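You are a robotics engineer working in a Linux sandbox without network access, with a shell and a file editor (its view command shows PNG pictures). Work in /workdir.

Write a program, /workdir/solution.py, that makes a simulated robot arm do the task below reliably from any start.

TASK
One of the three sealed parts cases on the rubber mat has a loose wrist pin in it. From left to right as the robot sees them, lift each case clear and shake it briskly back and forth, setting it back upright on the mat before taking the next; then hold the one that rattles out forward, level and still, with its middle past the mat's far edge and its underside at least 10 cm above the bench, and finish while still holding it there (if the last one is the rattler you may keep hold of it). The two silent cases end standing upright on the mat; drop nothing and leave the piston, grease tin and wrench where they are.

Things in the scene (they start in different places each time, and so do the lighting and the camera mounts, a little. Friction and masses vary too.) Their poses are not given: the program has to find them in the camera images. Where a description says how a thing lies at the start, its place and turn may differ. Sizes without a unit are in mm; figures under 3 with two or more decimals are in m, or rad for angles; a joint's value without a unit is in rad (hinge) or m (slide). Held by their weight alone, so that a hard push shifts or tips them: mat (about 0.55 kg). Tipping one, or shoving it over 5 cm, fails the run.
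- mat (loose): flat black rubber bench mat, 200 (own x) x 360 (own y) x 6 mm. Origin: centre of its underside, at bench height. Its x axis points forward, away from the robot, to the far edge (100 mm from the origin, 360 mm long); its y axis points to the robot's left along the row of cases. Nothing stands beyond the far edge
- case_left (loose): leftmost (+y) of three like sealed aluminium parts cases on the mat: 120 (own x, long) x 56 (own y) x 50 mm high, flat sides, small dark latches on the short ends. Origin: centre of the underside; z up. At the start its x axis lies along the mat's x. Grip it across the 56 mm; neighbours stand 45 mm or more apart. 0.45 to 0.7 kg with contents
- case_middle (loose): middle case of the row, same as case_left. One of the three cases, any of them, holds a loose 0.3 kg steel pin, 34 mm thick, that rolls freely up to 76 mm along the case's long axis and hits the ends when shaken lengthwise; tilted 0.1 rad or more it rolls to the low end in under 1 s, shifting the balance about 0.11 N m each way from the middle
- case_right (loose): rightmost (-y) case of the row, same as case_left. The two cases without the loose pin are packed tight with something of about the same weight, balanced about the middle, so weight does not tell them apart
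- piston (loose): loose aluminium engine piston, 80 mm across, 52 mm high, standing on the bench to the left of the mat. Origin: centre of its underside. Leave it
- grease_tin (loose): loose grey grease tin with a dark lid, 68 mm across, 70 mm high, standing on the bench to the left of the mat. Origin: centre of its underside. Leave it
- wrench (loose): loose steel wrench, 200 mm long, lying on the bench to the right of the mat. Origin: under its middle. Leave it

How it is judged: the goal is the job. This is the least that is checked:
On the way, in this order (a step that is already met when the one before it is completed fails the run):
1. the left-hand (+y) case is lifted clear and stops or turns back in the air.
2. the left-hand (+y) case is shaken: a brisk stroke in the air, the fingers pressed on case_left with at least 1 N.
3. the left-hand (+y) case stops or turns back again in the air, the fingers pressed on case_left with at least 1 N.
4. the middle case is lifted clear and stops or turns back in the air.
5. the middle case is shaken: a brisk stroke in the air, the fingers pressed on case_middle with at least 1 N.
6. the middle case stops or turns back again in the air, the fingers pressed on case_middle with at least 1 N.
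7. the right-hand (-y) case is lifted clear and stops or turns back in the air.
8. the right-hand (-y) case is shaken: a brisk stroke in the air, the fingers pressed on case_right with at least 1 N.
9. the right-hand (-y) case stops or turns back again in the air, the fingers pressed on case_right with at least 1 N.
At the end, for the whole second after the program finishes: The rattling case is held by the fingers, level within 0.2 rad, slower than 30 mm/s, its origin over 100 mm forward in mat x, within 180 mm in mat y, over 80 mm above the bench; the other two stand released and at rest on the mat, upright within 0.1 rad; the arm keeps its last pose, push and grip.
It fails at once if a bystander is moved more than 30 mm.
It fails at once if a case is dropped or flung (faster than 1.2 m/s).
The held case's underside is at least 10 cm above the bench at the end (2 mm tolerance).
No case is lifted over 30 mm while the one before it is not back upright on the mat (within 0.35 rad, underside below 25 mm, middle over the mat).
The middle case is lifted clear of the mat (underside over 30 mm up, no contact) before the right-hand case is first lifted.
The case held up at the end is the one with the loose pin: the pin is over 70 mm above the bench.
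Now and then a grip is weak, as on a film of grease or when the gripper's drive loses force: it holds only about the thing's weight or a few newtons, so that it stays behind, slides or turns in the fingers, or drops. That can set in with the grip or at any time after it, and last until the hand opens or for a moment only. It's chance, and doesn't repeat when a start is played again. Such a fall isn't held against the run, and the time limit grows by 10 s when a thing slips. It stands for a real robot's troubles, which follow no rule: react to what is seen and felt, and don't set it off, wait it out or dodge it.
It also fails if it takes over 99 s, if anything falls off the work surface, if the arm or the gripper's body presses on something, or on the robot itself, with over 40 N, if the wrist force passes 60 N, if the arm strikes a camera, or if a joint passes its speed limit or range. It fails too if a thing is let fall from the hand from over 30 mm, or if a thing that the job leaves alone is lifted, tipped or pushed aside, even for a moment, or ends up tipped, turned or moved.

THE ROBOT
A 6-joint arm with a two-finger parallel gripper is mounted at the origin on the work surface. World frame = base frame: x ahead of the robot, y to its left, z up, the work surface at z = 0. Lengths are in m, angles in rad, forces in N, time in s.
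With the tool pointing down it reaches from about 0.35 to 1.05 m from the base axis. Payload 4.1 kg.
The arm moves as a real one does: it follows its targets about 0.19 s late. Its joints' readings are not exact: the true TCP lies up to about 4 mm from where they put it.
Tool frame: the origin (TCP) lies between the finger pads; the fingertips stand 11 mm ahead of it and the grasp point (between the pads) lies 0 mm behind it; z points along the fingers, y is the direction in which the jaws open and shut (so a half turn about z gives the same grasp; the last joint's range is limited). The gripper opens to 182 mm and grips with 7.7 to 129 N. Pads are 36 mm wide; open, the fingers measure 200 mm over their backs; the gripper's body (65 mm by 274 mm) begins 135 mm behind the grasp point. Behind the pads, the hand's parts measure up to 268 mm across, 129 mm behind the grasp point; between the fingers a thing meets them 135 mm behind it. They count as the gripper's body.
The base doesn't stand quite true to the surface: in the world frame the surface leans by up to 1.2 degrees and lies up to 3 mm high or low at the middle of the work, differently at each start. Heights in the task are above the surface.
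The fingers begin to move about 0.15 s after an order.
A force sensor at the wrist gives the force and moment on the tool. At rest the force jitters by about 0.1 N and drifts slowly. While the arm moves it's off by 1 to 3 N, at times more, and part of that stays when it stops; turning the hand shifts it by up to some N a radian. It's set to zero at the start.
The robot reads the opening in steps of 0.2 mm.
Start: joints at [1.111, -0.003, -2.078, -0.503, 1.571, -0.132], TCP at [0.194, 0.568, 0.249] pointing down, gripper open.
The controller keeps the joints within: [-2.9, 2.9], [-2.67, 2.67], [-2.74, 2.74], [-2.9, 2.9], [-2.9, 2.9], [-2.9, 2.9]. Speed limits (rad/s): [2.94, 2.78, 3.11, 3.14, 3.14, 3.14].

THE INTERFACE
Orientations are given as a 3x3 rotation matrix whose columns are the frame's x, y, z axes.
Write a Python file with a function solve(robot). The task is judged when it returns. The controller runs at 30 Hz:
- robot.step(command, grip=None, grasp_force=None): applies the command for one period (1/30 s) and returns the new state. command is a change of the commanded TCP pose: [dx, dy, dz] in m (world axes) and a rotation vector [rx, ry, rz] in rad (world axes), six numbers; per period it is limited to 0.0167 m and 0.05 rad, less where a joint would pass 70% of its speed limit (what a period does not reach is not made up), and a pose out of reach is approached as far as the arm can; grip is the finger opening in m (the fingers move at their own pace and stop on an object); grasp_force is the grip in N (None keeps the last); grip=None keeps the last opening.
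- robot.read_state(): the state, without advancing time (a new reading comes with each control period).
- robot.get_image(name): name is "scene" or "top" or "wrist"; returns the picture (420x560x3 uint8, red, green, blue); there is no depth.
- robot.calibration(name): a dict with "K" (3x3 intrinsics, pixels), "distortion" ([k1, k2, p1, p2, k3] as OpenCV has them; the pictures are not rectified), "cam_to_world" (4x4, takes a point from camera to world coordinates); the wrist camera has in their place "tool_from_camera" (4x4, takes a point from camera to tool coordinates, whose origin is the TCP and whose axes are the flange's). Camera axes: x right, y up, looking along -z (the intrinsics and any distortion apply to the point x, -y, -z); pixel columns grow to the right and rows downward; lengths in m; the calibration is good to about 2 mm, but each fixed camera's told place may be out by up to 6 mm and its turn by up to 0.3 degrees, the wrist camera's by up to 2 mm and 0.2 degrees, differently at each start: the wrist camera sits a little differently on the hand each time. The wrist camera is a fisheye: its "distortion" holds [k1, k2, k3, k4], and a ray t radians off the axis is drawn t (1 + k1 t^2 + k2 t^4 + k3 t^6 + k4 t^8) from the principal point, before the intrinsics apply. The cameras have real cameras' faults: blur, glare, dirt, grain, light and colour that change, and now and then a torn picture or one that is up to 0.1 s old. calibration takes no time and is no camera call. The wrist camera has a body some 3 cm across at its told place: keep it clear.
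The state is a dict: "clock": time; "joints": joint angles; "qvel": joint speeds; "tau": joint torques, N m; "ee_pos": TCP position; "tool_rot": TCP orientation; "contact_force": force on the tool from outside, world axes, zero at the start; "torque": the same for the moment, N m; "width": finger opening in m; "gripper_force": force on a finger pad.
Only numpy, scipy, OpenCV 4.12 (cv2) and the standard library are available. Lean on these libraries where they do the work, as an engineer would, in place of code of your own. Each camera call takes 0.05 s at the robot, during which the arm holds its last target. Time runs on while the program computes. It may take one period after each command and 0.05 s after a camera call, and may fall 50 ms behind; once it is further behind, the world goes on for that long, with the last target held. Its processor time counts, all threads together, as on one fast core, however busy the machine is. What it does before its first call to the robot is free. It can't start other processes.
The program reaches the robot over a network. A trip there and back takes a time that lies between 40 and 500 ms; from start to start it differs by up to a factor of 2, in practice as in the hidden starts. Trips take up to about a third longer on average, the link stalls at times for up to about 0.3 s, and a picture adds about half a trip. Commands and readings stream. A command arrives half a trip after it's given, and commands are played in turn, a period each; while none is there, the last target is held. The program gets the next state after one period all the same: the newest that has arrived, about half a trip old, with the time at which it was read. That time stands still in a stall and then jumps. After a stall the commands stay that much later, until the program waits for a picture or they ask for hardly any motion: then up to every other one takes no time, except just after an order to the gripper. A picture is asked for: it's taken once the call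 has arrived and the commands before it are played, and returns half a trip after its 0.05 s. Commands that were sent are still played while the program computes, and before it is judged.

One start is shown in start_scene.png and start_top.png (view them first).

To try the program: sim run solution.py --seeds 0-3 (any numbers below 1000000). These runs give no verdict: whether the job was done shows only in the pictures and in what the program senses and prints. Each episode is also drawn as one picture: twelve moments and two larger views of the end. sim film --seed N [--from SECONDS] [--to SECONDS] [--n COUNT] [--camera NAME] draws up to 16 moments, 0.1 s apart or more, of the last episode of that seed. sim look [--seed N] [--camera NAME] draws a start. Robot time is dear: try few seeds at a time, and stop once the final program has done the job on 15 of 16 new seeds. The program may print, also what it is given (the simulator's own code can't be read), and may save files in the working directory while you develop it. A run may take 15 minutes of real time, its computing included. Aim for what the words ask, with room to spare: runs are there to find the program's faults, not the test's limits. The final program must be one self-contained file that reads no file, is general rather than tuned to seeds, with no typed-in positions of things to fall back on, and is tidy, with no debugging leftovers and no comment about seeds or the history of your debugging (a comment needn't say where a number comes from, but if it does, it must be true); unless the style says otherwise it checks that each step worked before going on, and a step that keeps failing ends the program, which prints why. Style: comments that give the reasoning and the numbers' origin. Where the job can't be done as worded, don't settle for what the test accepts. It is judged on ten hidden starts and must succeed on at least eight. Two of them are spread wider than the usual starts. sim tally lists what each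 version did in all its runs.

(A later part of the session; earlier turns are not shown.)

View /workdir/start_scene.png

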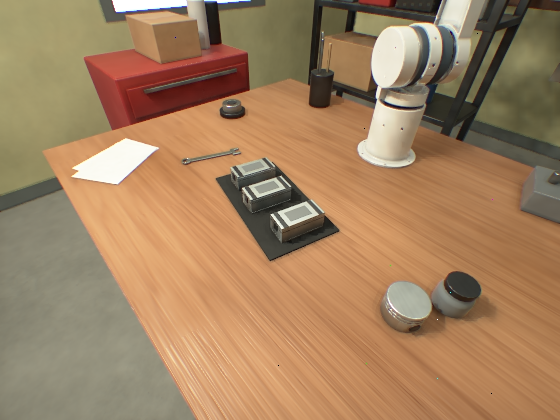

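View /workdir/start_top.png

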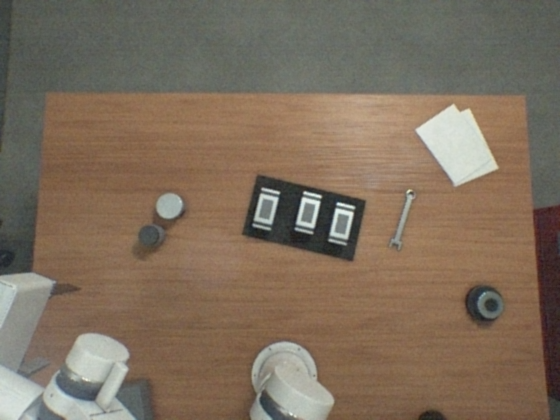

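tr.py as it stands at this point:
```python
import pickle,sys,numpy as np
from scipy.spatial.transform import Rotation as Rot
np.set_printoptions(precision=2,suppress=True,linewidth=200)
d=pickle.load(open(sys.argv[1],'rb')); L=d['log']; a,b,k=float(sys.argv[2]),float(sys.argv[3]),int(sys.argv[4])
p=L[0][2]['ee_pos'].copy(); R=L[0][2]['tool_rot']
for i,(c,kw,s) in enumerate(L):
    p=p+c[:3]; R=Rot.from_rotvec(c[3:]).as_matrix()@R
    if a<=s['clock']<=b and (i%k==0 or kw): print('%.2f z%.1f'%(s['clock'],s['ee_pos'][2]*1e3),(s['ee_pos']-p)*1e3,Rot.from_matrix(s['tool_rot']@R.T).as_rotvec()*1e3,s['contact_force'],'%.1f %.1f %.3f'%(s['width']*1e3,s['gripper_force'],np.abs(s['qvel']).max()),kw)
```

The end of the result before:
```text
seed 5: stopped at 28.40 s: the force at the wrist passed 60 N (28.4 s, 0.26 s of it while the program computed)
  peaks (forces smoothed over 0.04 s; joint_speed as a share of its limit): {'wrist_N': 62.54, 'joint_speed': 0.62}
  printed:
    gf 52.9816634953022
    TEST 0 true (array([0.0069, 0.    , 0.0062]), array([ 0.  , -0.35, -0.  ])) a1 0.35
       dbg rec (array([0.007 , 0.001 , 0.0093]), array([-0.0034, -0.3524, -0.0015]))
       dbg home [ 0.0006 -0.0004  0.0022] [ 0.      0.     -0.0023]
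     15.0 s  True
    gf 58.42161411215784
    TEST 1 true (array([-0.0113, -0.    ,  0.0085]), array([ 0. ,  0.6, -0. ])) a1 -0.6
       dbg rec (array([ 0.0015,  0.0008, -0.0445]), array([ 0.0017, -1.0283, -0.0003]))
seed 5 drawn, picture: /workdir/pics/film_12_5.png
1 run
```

```bash
cd /workdir; cat > askew2.py <<'E'

def _run(self):
    self.survey(); arm=self.arm; arm.step(grip=OPENING); out=[]
    for k,ang,dx,dz in ((0,.3,0,.015),(1,-.3,.02,.005),(2,.6,-.01,.005),(1,-.6,0,.005),(0,-.85,0,.01),(2,0,-.03,.02),(1,0,.03,.022)):
        case=self.cases[k]; self.locate(case)
        g0=raised(case.lid,-GRIP_DEPTH)@FLIP
        g=raised(g0@pose((dx,0,0)),dz)@pose(rotvec=(0,ang,0))
        arm.move(raised(g,.06)); arm.move(g,speed=.15); arm.settle()
        arm.step(grip=CASE_W-.0015,grasp_force=60); arm.wait(lambda:arm.state['gripper_force']>48,1.5)
        arm.move(raised(g,.07)); arm.move(raised(g0,.085)); arm.settle()
        out.append((arm.robot.get_image('wrist'),inv(g)@case.lid)); print(arm.state['gripper_force'])
        pickle.dump((out,arm.robot.calibration('wrist')),open('data/askew.pkl','wb'))
        arm.move(raised(g,.06)); arm.settle(); self.lower(g,0); arm.open(OPENING)
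Job.run=_run
E
cat solution.py askew2.py wrap.py > dev.py; sim run dev.py --seeds 5
cat > off4.py <<'E'
import pickle,cv2,time,numpy as np,solution as S
np.set_printoptions(precision=3,suppress=True,linewidth=200)
out,cal=pickle.load(open('data/askew.pkl','rb'))
class R:
    def calibration(s,n): return cal
    def get_image(s,n): return s.im
r=R(); C=S.Camera(r,'wrist'); ims=[]
for im,true in out:
    r.im=im; v=C.look(np.eye(4)); nom=S.FLIP@S.pose((0,0,.025)); t=time.process_time(); l=v.find_held_lid(nom); t=time.process_time()-t
    ref=v.refine(true,S.PATTERN_EDGES,(0.01, 0.003, 0.01, 0.01, 0.2, 0.01))
    print('true',*S.difference(nom,true),'%.2f'%v.score(ref,S.LID_EDGES),'found',*(S.difference(nom,l) if l is not None else [None]),l is not None and '%.2f'%v.score(l,S.LID_EDGES),'%.2f s'%t)
    g=np.dstack([cv2.resize(np.nan_to_num(v.gray[110:290,270:410])*1.6,None,fx=3,fy=3).clip(0,255).astype('u1')]*3)
    for T,c in((true,(0,255,0)),(l,(0,0,255))):
        if T is not None:
            for p in v.pixels(T,S.LID_EDGES[0][::3]): cv2.circle(g,tuple(((p-[270,110]+.5)*3).astype(int)),1,c,-1)
    ims.append(g)
ims+=[ims[0]*0]*(8-len(ims)); cv2.imwrite('m.png',np.vstack([np.hstack(ims[:4]),np.hstack(ims[4:8])]))
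E
python3 off4.py
```

View /workdir/m.png

```text
seed 5: ran (57.67 s, 0.08 s of it while the program computed)
  peaks (forces smoothed over 0.04 s; joint_speed as a share of its limit): {'wrist_N': 21.85, 'joint_speed': 0.68}
  printed:
    56.60800858255243
    59.98918108642101
    59.08416397869587
    59.99745607667137
    0.0
    Traceback (most recent call last):
      File "/workdir/dev.py", line 781, in solve
        try: _solve(r)
             ~~~~~~^^^
      File "/workdir/dev.py", line 747, in solve
        Job(robot).run()
        ~~~~~~~~~~~~~~^^
      File "/workdir/dev.py", line 762, in _run
        arm.move(raised(g,.06)); arm.settle(); self.lower(g,0); arm.open(OPENING)
                                               ~~~~~~~~~~^^^^^
      File "/workdir/dev.py", line 567, in lower
        arm.step(grasp_force=LIGHT_GRIP)
        ~~~~~~~~^^^^^^^^^^^^^^^^^^^^^^^^
      File "/workdir/dev.py", line 332, in step
        raise Slip(f"the grip fell to {self.state['gripper_force']:.0f} N")
    program.Slip: the grip fell to 0 N
    
    data/r_13869119.pkl
seed 5 drawn, picture: /workdir/pics/film_13_5.png
1 run
true [ 0.003 -0.     0.015] [-0.  -0.3  0. ] 0.78 found [0.003 0.001 0.017] [-0.001 -0.329  0.002] 0.78 0.01 s
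true [-0.025  0.     0.012] [-0.   0.3  0. ] 0.48 found [-0.003  0.001 -0.054] [ 0.006 -0.927 -0.021] 0.84 0.13 s
true [0.02  0.    0.014] [-0.  -0.6 -0. ] 0.82 found [0.021 0.001 0.01 ] [ 0.001 -0.643  0.002] 0.82 0.12 s
true [-0.011  0.     0.008] [-0.   0.6  0. ] 0.33 found [ 0.002  0.001 -0.046] [-0.006 -1.061 -0.007] 0.65 0.12 s
true [-0.011  0.     0.015] [0.   0.85 0.  ] 0.23 found [0.003 0.001 0.085] [-0.001 -0.403 -0.001] 0.99 0.13 s
```

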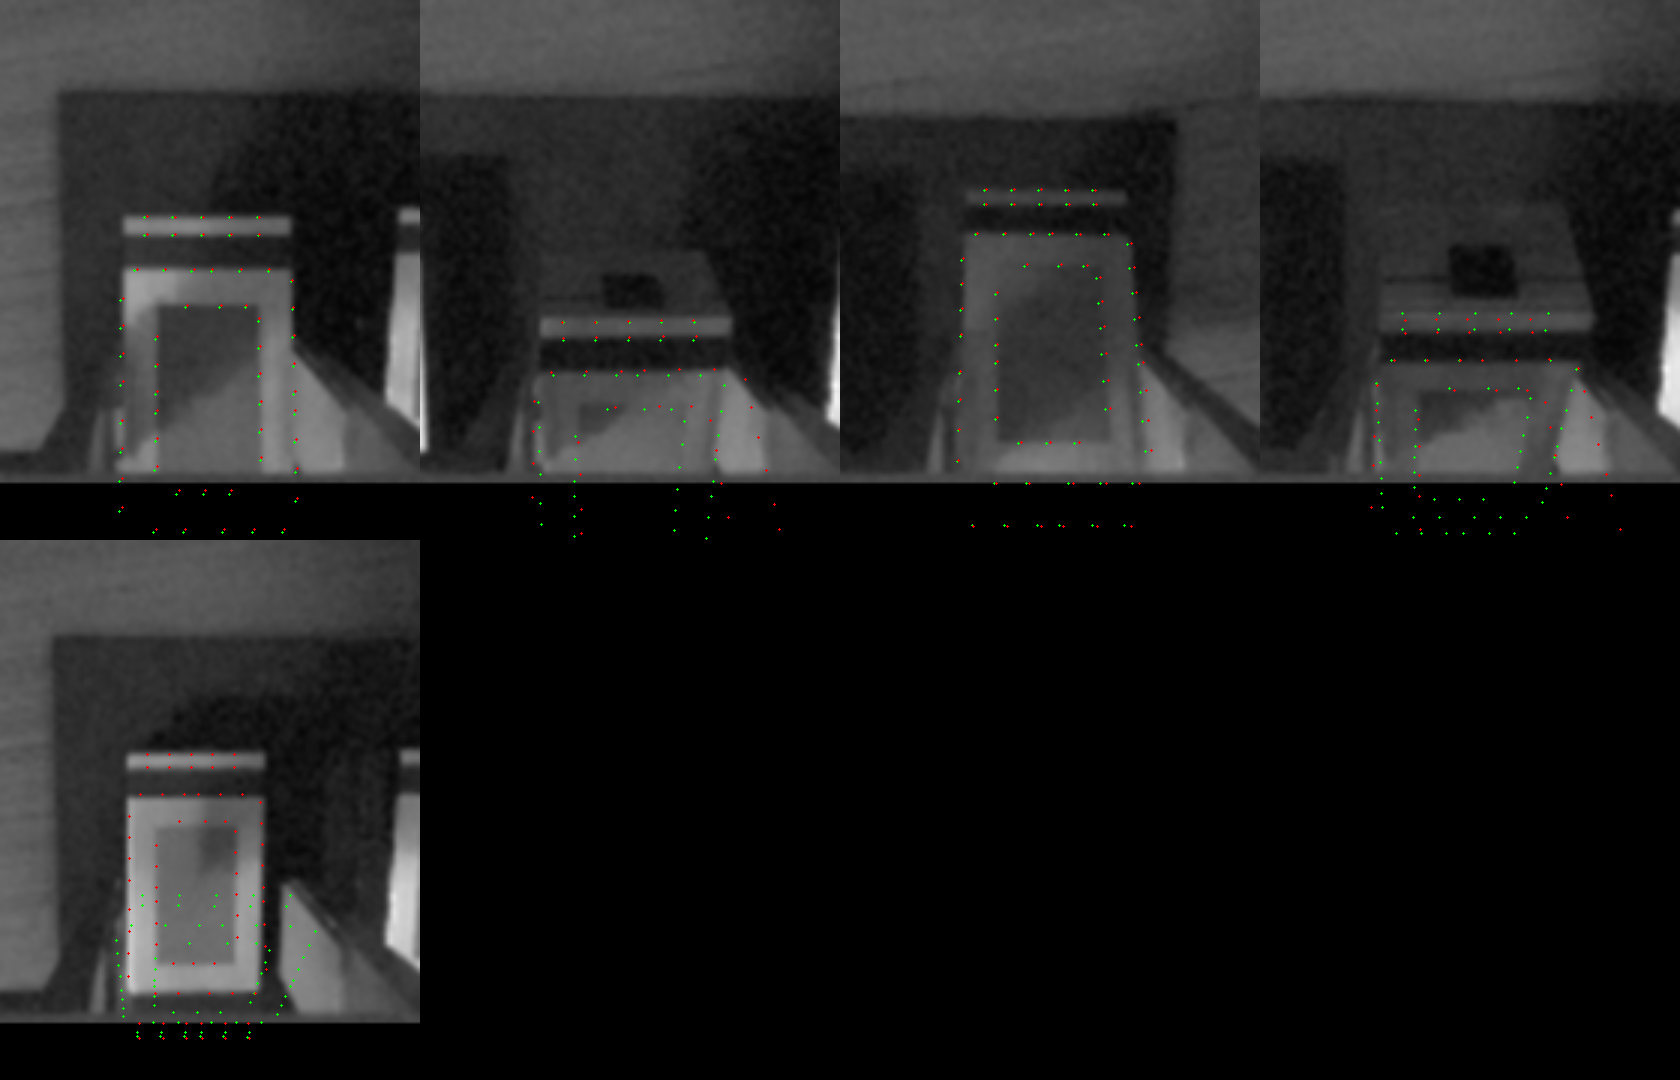

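```bash
cd /workdir; python3 tr.py data/r_13869119.pkl 49 55.5 4 | cut -c1-140; python3 tr.py data/r_13869119.pkl 5 14 3| cut -c1-140
```

```text
49.10 z110.0 [-2.84  3.4   7.19] [-22.77 -79.53  14.81] [ 1.2   0.19 -0.55] 92.0 0.0 0.753 {}
49.23 z106.6 [-1.77  3.22  4.02] [-15.17 -24.45  15.13] [ 1.57 -0.07 -1.05] 92.0 0.0 0.432 {}
49.37 z105.3 [-1.45  3.36  7.  ] [-9.14  4.04 14.25] [ 0.94  0.04 -0.9 ] 92.0 0.0 0.196 {}
49.50 z105.4 [-0.75  1.59 20.92] [-3.92 13.27  8.35] [ 1.08 -0.63 -0.05] 92.0 0.0 0.051 {}
49.63 z102.4 [-0.81 -0.54 37.  ] [-1.25 17.82  3.22] [ 0.99 -0.25  0.2 ] 92.0 0.0 0.068 {}
49.77 z92.7 [ 2.91 -1.74 43.14] [-0.24 13.42  0.64] [ 1.55 -0.36  1.57] 92.0 0.0 0.237 {}
49.90 z74.5 [ 3.04 -2.02 31.44] [ 0.5  14.03 -0.32] [ 1.08 -0.16 -1.  ] 92.0 0.0 0.227 {}
50.03 z56.6 [-0.04 -1.8  13.88] [ 1.29 20.58 -0.55] [ 0.7  -0.1  -1.52] 92.0 0.0 0.160 {}
50.17 z47.7 [-0.57 -1.71  5.05] [ 1.56 21.36 -0.62] [ 0.56 -0.12 -0.88] 92.0 0.0 0.065 {}
50.30 z46.1 [ 0.29 -1.74  3.39] [ 1.5  18.75 -0.65] [ 0.93 -0.21 -0.21] 92.0 0.0 0.021 {}
50.33 z46.0 [ 0.45 -1.74  3.31] [ 1.48 18.25 -0.66] [ 0.86 -0.33 -0.54] 92.0 0.0 0.015 {'grip': 0.0545, 'grasp_force': 60}
50.43 z45.8 [ 0.59 -1.74  3.15] [ 1.49 17.69 -0.67] [ 0.92 -0.46 -0.26] 92.0 0.0 0.004 {}
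50.56 z45.7 [ 0.49 -1.73  2.99] [ 1.52 17.73 -0.66] [ 0.89 -0.3  -0.37] 92.0 0.0 0.003 {}
50.70 z45.6 [ 0.43 -1.73  2.93] [ 1.53 17.79 -0.67] [ 0.99 -0.44 -0.32] 68.8 0.0 0.003 {}
50.83 z45.5 [ 0.54 -1.2   2.86] [ 2.74 17.55 -2.03] [ 1.24 -1.3   2.27] 56.0 52.7 0.005 {}
50.96 z45.5 [ 0.56 -0.98 -4.44] [ 3.31 17.54 -2.47] [3.82 7.49 1.43] 55.8 44.8 0.037 {}
51.10 z45.3 [  0.48  -1.   -32.37] [ 3.54 17.81 -2.17] [ 3.22 -0.92  1.85] 55.8 44.7 0.002 {}
51.23 z47.0 [ -1.88  -0.83 -58.41] [ 3.87 23.62 -2.19] [ 2.7  -0.92 -5.96] 55.8 44.6 0.242 {}
51.37 z66.9 [ -7.04  -0.49 -45.8 ] [ 4.64 35.88 -2.14] [-1.75 -0.38 -5.52] 55.6 38.7 0.339 {}
51.49 z93.1 [ -2.92  -0.76 -19.62] [ 4.6  29.91 -2.16] [ 1.27  0.58 -0.  ] 54.6 0.0 0.264 {}
51.63 z109.4 [-0.23 -0.95 -3.47] [ 7.76 48.46 -2.16] [ 1.38 -0.01  1.1 ] 54.6 0.0 0.079 {}
51.76 z113.4 [ 0.51 -1.    0.19] [ 15.63 101.63  -2.11] [ 0.73 -0.2  -1.74] 54.6 0.0 0.065 {}
51.90 z116.2 [ 3.28 -1.19  2.53] [ 26.55 163.78  -1.85] [ 1.62 -0.1  -0.73] 54.6 0.0 0.400 {}
52.03 z116.2 [ 3.16 -1.55  1.77] [ 37.91 228.94  -1.24] [ 1.12 -0.05 -0.82] 54.6 0.0 0.723 {}
52.17 z116.7 [ 3.99 -2.82  1.58] [ 44.32 276.4   -2.31] [ 1.46 -0.38 -0.79] 54.6 0.0 1.041 {}
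52.30 z117.8 [ 4.74 -4.5   1.9 ] [ 47.61 297.82  -4.24] [ 1.32 -0.01 -0.99] 54.6 0.0 1.294 {}
52.42 z119.0 [ 5.17 -6.54  2.34] [ 47.83 297.47  -6.85] [0.99 0.17 0.32] 54.6 0.0 1.428 {}
52.56 z120.0 [ 5.15 -8.69  2.84] [ 42.52 260.86  -9.71] [ 0.3  -1.18 -0.05] 54.6 0.0 1.446 {}
52.70 z120.7 [ 4.39 -8.65  3.21] [ 32.85 195.82  -9.55] [ 0.28 -0.06 -0.48] 54.6 0.0 1.293 {}
52.83 z120.9 [ 3.25 -8.47  3.3 ] [ 22.86 129.5   -9.27] [ 0.08  0.09 -0.06] 54.6 0.0 1.011 {}
52.96 z120.9 [ 2.16 -8.33  3.24] [14.59 74.33 -9.17] [ 0.04 -0.02 -0.33] 54.6 0.0 0.662 {}
53.10 z120.9 [ 1.46 -8.27  3.21] [ 9.14 37.94 -9.16] [ 0.13 -0.18  0.  ] 54.6 0.0 0.290 {}
53.23 z121.1 [ 1.68 -7.31  3.45] [ 5.7  24.06 -8.6 ] [ 0.43 -0.81  0.41] 54.6 0.0 0.117 {}
53.37 z120.8 [ 1.27 -4.35  3.16] [ 4.   19.48 -4.58] [ 0.26 -0.39  0.06] 54.6 0.0 0.036 {}
53.48 z120.5 [ 0.82 -2.71  2.87] [ 3.29 18.66 -2.27] [ 0.28 -0.52 -0.05] 54.6 0.0 0.017 {}
53.85 z120.1 [ 0.24 -1.62  2.47] [ 2.48 17.96 -0.94] [ 0.32 -0.39  0.31] 54.6 0.0 0.004 {}
53.98 z120.1 [ 0.19 -1.62  2.67] [ 0.59  5.05 -1.  ] [ 0.38 -0.6   0.28] 54.6 0.0 0.003 {}
54.00 z120.1 [ 0.2  -1.63  3.4 ] [ -5.19 -35.74  -1.01] [ 0.39 -0.49  0.09] 54.6 0.0 0.002 {}
54.00 z120.1 [ 0.2  -1.63  4.71] [ -15.65 -109.56   -1.01] [ 0.39 -0.49  0.09] 54.6 0.0 0.002 {}
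54.38 z118.3 [-2.59 -1.52  4.73] [ -29.76 -199.2    -0.85] [ 0.71 -0.32  0.12] 54.6 0.0 0.056 {}
54.52 z119.6 [-1.84 -1.55  8.27] [ -46.77 -310.5    -0.54] [ 0.19 -0.28 -0.41] 54.6 0.0 0.376 {}
54.65 z120.5 [-1.44 -1.56 11.54] [ -63.6  -400.89    0.63] [-0.06 -0.23  0.02] 54.6 0.0 0.760 {}
54.78 z119.1 [-1.57 -0.14 12.32] [ -72.53 -450.01    4.05] [ 0.03 -0.55  0.44] 54.6 0.0 1.106 {}
54.84 z118.4 [-1.49  0.93 13.41] [ -80.85 -512.05    6.49] [-0.03 -0.22  0.4 ] 54.6 0.0 1.225 {}
55.05 z115.5 [-0.65  3.36 11.87] [ -65.68 -406.66   12.1 ] [ 1.16 -0.08  0.62] 54.6 0.0 1.431 {}
55.18 z113.4 [-0.01  3.2  10.53] [ -54.3  -321.85   12.98] [ 1.09 -0.47 -0.08] 54.6 0.0 1.379 {}
55.32 z111.3 [0.43 3.08 8.6 ] [ -40.03 -216.42   13.56] [ 1.56 -0.61 -0.11] 54.6 0.0 1.202 {}
55.44 z109.4 [0.69 3.01 6.7 ] [ -27.43 -123.67   13.88] [ 1.38 -0.48 -0.82] 54.6 0.0 0.944 {}
5.03 z92.2 [ 5.88 -3.98 39.73] [ 2.81 -7.91 -9.35] [0.41 0.43 0.5 ] 92.0 0.0 0.413 {}
5.12 z79.3 [ 5.35 -3.89 29.11] [ 2.85 -5.95 -9.23] [1.03 0.11 0.33] 92.0 0.0 0.418 {}
5.23 z65.0 [ 3.76 -3.85 14.9 ] [ 2.94 -1.56 -9.24] [ 0.62 -0.31 -0.65] 92.0 0.0 0.316 {}
5.33 z56.5 [ 2.45 -3.38  6.38] [ 2.99  1.46 -8.54] [ 0.42 -0.62 -1.38] 92.0 0.0 0.160 {}
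5.43 z53.6 [ 2.08 -2.19  3.46] [ 1.31  1.12 -6.28] [ 0.33 -0.3  -0.3 ] 92.0 0.0 0.063 {}
5.53 z53.6 [ 2.36 -0.91  3.48] [ 1.15 -0.91 -4.18] [ 0.39 -0.21 -0.18] 92.0 0.0 0.028 {}
5.63 z53.4 [ 1.78 -0.04  3.32] [ 0.96 -1.05 -2.76] [ 0.17 -0.45 -0.02] 92.0 0.0 0.018 {}
5.73 z52.6 [0.8  0.32 2.53] [ 0.89  0.53 -2.18] [ 0.44 -0.2   0.07] 92.0 0.0 0.008 {}
5.77 z52.4 [0.63 0.38 2.32] [ 0.87  0.9  -2.08] [ 0.29 -0.3   0.07] 92.0 0.0 0.010 {'grip': 0.0545, 'grasp_force': 60}
5.83 z52.1 [0.44 0.44 2.01] [ 0.55  1.44 -1.04] [ 0.29 -0.46  0.12] 92.0 0.0 0.020 {}
5.93 z51.8 [0.29 0.46 1.68] [ 0.46  1.97 -0.79] [ 0.3  -0.43  0.24] 92.0 0.0 0.007 {}
6.03 z51.6 [0.18 0.46 1.48] [ 0.45  2.31 -0.79] [ 0.54 -0.42 -0.18] 89.2 0.0 0.003 {}
6.13 z51.5 [0.11 0.47 1.37] [ 0.45  2.51 -0.79] [ 0.51 -0.34  0.18] 68.8 0.0 0.003 {}
6.22 z51.4 [0.07 0.27 1.32] [-0.13  2.62 -0.88] [-1.55 -4.68  2.21] 56.7 2.5 0.047 {}
6.33 z51.4 [0.05 0.01 0.22] [-1.14  2.64 -0.68] [-0.5  -0.69  2.45] 55.8 56.6 0.001 {}
6.43 z51.4 [  0.04   0.   -11.27] [-1.13  2.65 -0.68] [-0.49 -0.74  2.47] 55.8 56.7 0.002 {}
6.53 z51.4 [  0.04   0.01 -33.66] [-1.13  2.64 -0.68] [-0.48 -0.84  2.5 ] 55.8 56.7 0.003 {}
6.63 z52.3 [ -1.19   0.04 -55.24] [-1.03  6.91 -0.61] [ 0.74  0.15 -8.08] 55.8 56.6 0.305 {}
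6.73 z61.7 [ -3.12   0.07 -57.26] [-0.91 14.3  -0.61] [-0.57 -0.49 -8.03] 55.8 56.6 0.535 {}
6.83 z80.3 [ -2.09   0.06 -39.77] [-1.04 10.86 -0.61] [ 0.34 -0.37 -6.69] 55.8 56.6 0.659 {}
6.92 z101.5 [ -0.98   0.05 -18.62] [ -4.86 -21.71  -0.57] [ 0.3  -0.03 -4.46] 55.8 56.6 0.507 {}
7.03 z114.1 [-1.01  0.05 -6.01] [-15.57 -99.29  -0.53] [ 1.28 -0.26 -3.03] 55.8 56.6 0.270 {}
7.13 z113.4 [-5.91  0.13 -6.66] [ -29.04 -174.11   -0.2 ] [-1.19 -0.57 -5.1 ] 55.8 56.6 0.584 {}
7.23 z108.7 [-10.37   0.2  -11.41] [ -39.05 -198.36    2.85] [-1.37 -0.28 -7.02] 55.8 56.6 1.212 {}
7.33 z108.0 [-10.24   2.67 -12.07] [ -33.53 -155.63    7.72] [-0.69 -0.01 -6.46] 55.8 56.6 1.583 {}
7.43 z111.4 [-7.06  5.35 -8.69] [-22.73 -87.18  12.3 ] [ 1.13  0.22 -5.43] 55.8 56.6 1.373 {}
7.53 z114.8 [-4.21  5.75 -5.26] [-15.7  -40.41  13.12] [ 1.46 -0.37 -4.78] 55.8 56.6 0.836 {}
7.63 z115.8 [-4.04  5.62 -4.34] [-11.34  -9.32  12.93] [ 1.32 -0.35 -5.47] 55.8 56.6 0.346 {}
7.72 z114.8 [-5.61  5.79 -5.3 ] [-7.84  4.81 12.14] [ 0.19  0.2  -6.76] 55.8 56.6 0.167 {}
7.83 z116.1 [-4.8   4.35 -4.05] [-4.37  8.7   8.34] [ 0.24 -0.09 -6.32] 55.8 56.6 0.055 {}
7.93 z118.5 [-2.67  2.48 -1.63] [-2.76  6.29  4.57] [ 0.99 -0.36 -5.95] 55.8 56.6 0.034 {}
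8.03 z120.0 [-1.33  1.22 -0.12] [-1.69  4.47  2.02] [ 0.69 -0.05 -5.86] 55.8 56.6 0.016 {}
8.34 z121.1 [-0.27  0.29  1.37] [ 1.52 15.53 -0.16] [ 0.49 -0.05 -6.01] 55.8 56.6 0.001 {}
8.45 z121.2 [-0.14  0.31  3.48] [10.13 74.22 -0.21] [ 0.62 -0.09 -5.68] 55.8 56.6 0.002 {}
8.55 z121.7 [0.61 0.29 7.15] [ 23.49 165.12  -0.21] [ -1.65   0.74 -10.29] 55.8 56.6 0.216 {}
8.65 z127.2 [ 8.41  0.01 15.5 ] [ 34.26 206.86   0.36] [ 3.06  0.15 -5.2 ] 55.8 56.6 0.951 {}
8.73 z129.1 [11.25 -0.09 18.83] [ 38.29 193.59   1.34] [ 1.96  0.   -4.77] 55.8 56.6 1.385 {}
8.85 z125.7 [11.17 -3.16 15.63] [ 26.43 110.48  -1.9 ] [ 0.85 -0.47 -4.68] 55.8 56.6 1.619 {}
8.95 z119.1 [ 7.69 -4.63  9.04] [16.89 54.6  -4.29] [-0.62  0.21 -5.94] 55.8 56.6 1.125 {}
9.05 z114.7 [ 4.74 -4.48  4.56] [12.03 25.67 -4.34] [-0.84  0.02 -7.06] 55.8 56.6 0.529 {}
9.14 z115.1 [ 5.03 -4.51  4.98] [ 9.68  9.73 -4.55] [ 0.14 -0.15 -6.08] 55.8 56.6 0.251 {}
9.25 z116.5 [ 5.39 -4.19  6.42] [ 5.44 -1.22 -5.34] [ 0.63 -0.42 -5.03] 55.8 56.6 0.110 {}
9.34 z115.4 [ 3.79 -2.49  5.26] [ 3.74 -1.75 -3.4 ] [ 0.49  0.19 -5.61] 55.8 56.6 0.047 {}
9.45 z113.5 [ 1.95 -0.79  3.42] [ 2.39  0.22 -1.26] [-0.06 -0.05 -6.1 ] 55.8 56.6 0.024 {}
9.55 z112.5 [1.04 0.08 2.37] [ 1.58  1.47 -0.18] [ 0.15  0.04 -5.95] 55.8 56.6 0.014 {}
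9.65 z112.0 [0.6  0.46 1.85] [1.06 2.06 0.22] [ 0.53 -0.31 -5.46] 55.8 56.6 0.007 {}
9.72 z111.8 [0.42 0.55 1.65] [0.82 2.29 0.27] [ 0.52  0.02 -5.78] 55.8 56.6 0.005 {'grasp_force': 12.0}
9.75 z111.7 [0.35 0.56 1.62] [0.73 2.39 0.26] [ 0.2  -0.33 -5.87] 55.8 56.6 0.005 {}
9.85 z111.5 [0.21 0.59 3.81] [0.65 2.57 0.19] [ 0.39 -0.12 -5.47] 56.1 12.0 0.004 {}
9.95 z111.4 [ 0.14  0.61 11.47] [0.67 2.61 0.12] [ 0.54 -0.3  -5.58] 56.1 12.0 0.006 {}
10.05 z111.1 [ 0.38  0.61 23.76] [0.67 1.46 0.06] [ 0.34 -0.11 -5.01] 56.1 12.0 0.073 {}
10.15 z108.4 [ 0.93  0.6  35.55] [ 0.64 -0.78  0.04] [ 0.43 -0.02 -4.32] 56.1 12.0 0.198 {}
10.25 z100.5 [ 1.14  0.6  40.29] [ 0.64 -1.33  0.02] [ 0.34 -0.61 -4.75] 56.1 12.0 0.326 {}
10.35 z87.9 [ 0.74  0.6  35.42] [0.68 0.61 0.01] [-0.07  0.31 -5.11] 56.1 12.0 0.415 {}
10.45 z73.6 [-0.16  0.62 23.46] [0.73 3.73 0.01] [ 0.11  0.37 -5.95] 56.1 12.0 0.411 {}
10.55 z60.6 [-1.78  0.64 10.51] [ 0.8   8.09 -0.  ] [ 0.14 -0.01 -6.68] 56.1 12.0 0.314 {}
10.65 z52.4 [-3.04  0.66  2.26] [ 0.85 10.87 -0.  ] [-0.04  0.2  -7.4 ] 56.1 12.0 0.155 {}
10.74 z51.3 [-2.22  0.47  1.01] [ 0.18  6.22 -0.16] [-10.8    0.51  12.68] 56.1 12.0 0.072 {'grip': 0.092}
10.85 z51.3 [-1.79  0.46  1.03] [ 0.13  4.06 -0.17] [-8.2   0.06  9.21] 56.1 12.0 0.018 {}
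10.95 z51.3 [-1.69  0.46  1.03] [ 0.11  3.5  -0.17] [-7.82 -0.08  8.24] 56.1 12.0 0.004 {}
11.05 z51.2 [-1.68  0.44  0.94] [ 0.11  3.56 -0.19] [ 0.4  -0.55  0.57] 64.6 0.0 0.005 {}
11.14 z51.0 [-1.76  0.45  0.75] [ 0.12  3.86 -0.18] [ 0.39 -0.14  0.28] 84.3 0.0 0.003 {}
11.25 z50.9 [-1.82  0.45  0.45] [ 0.13  4.1  -0.18] [ 0.13 -0.24  0.26] 91.2 0.0 0.002 {}
11.34 z50.8 [-1.85  0.45 -6.67] [ 0.13  4.2  -0.18] [ 0.43 -0.35  0.19] 91.9 0.0 0.004 {}
11.45 z50.8 [ -1.83   0.45 -26.23] [ 0.13  4.2  -0.17] [-0.52 -0.12 -0.26] 92.0 0.0 0.011 {}
11.55 z51.4 [ -1.37   0.44 -49.42] [ 0.14  5.03 -0.19] [ 0.48 -0.43 -0.86] 92.0 0.0 0.199 {}
11.65 z57.7 [ -2.22   0.45 -58.87] [ 0.27 12.21 -0.2 ] [ 0.81 -0.18 -1.82] 92.0 0.0 0.450 {}
11.75 z76.2 [ -0.84   0.43 -43.81] [ 0.22 10.02 -0.18] [-0.06 -0.63 -1.42] 92.0 0.0 0.648 {}
11.85 z98.0 [  1.76   4.9  -23.26] [-1.71 -8.35  0.31] [ 0.55 -0.69  1.75] 92.0 0.0 0.565 {}
11.95 z113.5 [  9.23  26.31 -13.68] [-10.6  -72.95   2.54] [ 0.18 -0.27  1.67] 92.0 0.0 0.290 {}
12.05 z118.1 [ 18.56  60.39 -18.51] [ -24.43 -158.69    6.18] [ 0.66 -0.01  1.03] 92.0 0.0 0.434 {}
12.15 z116.9 [ 22.06  85.8  -28.46] [ -39.46 -205.85   15.98] [-0.22  2.2   0.03] 92.0 0.0 1.088 {}
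12.25 z120.1 [ 19.32  81.53 -29.48] [ -39.16 -182.25   20.38] [ 0.55  2.1  -1.18] 92.0 0.0 1.681 {}
12.35 z131.1 [ 14.12  53.61 -18.9 ] [ -31.7  -115.36   16.4 ] [0.9  0.04 0.24] 92.0 0.0 1.682 {}
12.45 z143.5 [10.22 26.7  -6.46] [-24.24 -59.94   9.55] [ 1.13 -2.68  0.89] 92.0 0.0 1.112 {}
12.55 z150.0 [ 6.81 11.56  0.01] [-18.22 -27.14   5.08] [ 1.06 -2.31  0.57] 92.0 0.0 0.519 {}
12.64 z150.3 [3.4  6.7  0.34] [-13.71  -9.27   4.75] [ 0.89 -1.23  0.11] 92.0 0.0 0.234 {}
12.75 z149.0 [ 0.47  5.28 -0.97] [-6.82  1.75  5.59] [ 0.66 -0.08 -0.29] 92.0 0.0 0.090 {}
12.85 z149.0 [-0.42  3.69 -0.95] [-3.71  4.57  3.98] [ 0.64 -0.2  -0.03] 92.0 0.0 0.038 {}
12.94 z149.8 [-0.36  2.35 -0.23] [-2.31  4.25  2.24] [ 0.71 -0.4  -0.08] 92.0 0.0 0.027 {}
13.28 z151.0 [-0.55  0.59  1.73] [-1.01 -1.34 -0.48] [ 0.74 -0.31 -0.12] 92.0 0.0 0.004 {}
13.38 z151.1 [-5.97  1.07  9.16] [ -7.1  -43.54  -2.18] [ 0.62 -0.11 -0.2 ] 92.0 0.0 0.002 {}
13.47 z151.2 [-17.14   2.15  24.26] [ -19.58 -128.15   -5.53] [ 0.26 -0.09 -0.11] 92.0 0.0 0.091 {}
13.57 z150.9 [-27.7    2.98  40.34] [ -30.61 -208.28   -9.29] [-1.68  0.06  1.43] 92.0 0.0 0.430 {}
13.67 z144.8 [-30.08   2.54  44.54] [ -30.39 -225.76  -12.04] [-1.65 -0.09  1.01] 92.0 0.0 0.830 {}
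13.77 z132.5 [-21.06   0.3   34.43] [ -16.72 -166.69  -13.29] [ 0.16 -0.42  0.47] 92.0 0.0 1.036 {}
13.88 z117.9 [-8.13 -3.6  20.92] [ -3.03 -88.05 -13.1 ] [ 1.85 -2.13 -0.76] 92.0 0.0 0.828 {}
13.97 z108.8 [-0.97 -4.91 17.61] [  4.3  -43.35 -11.33] [ 2.8  -0.65 -0.76] 92.0 0.0 0.450 {}
```

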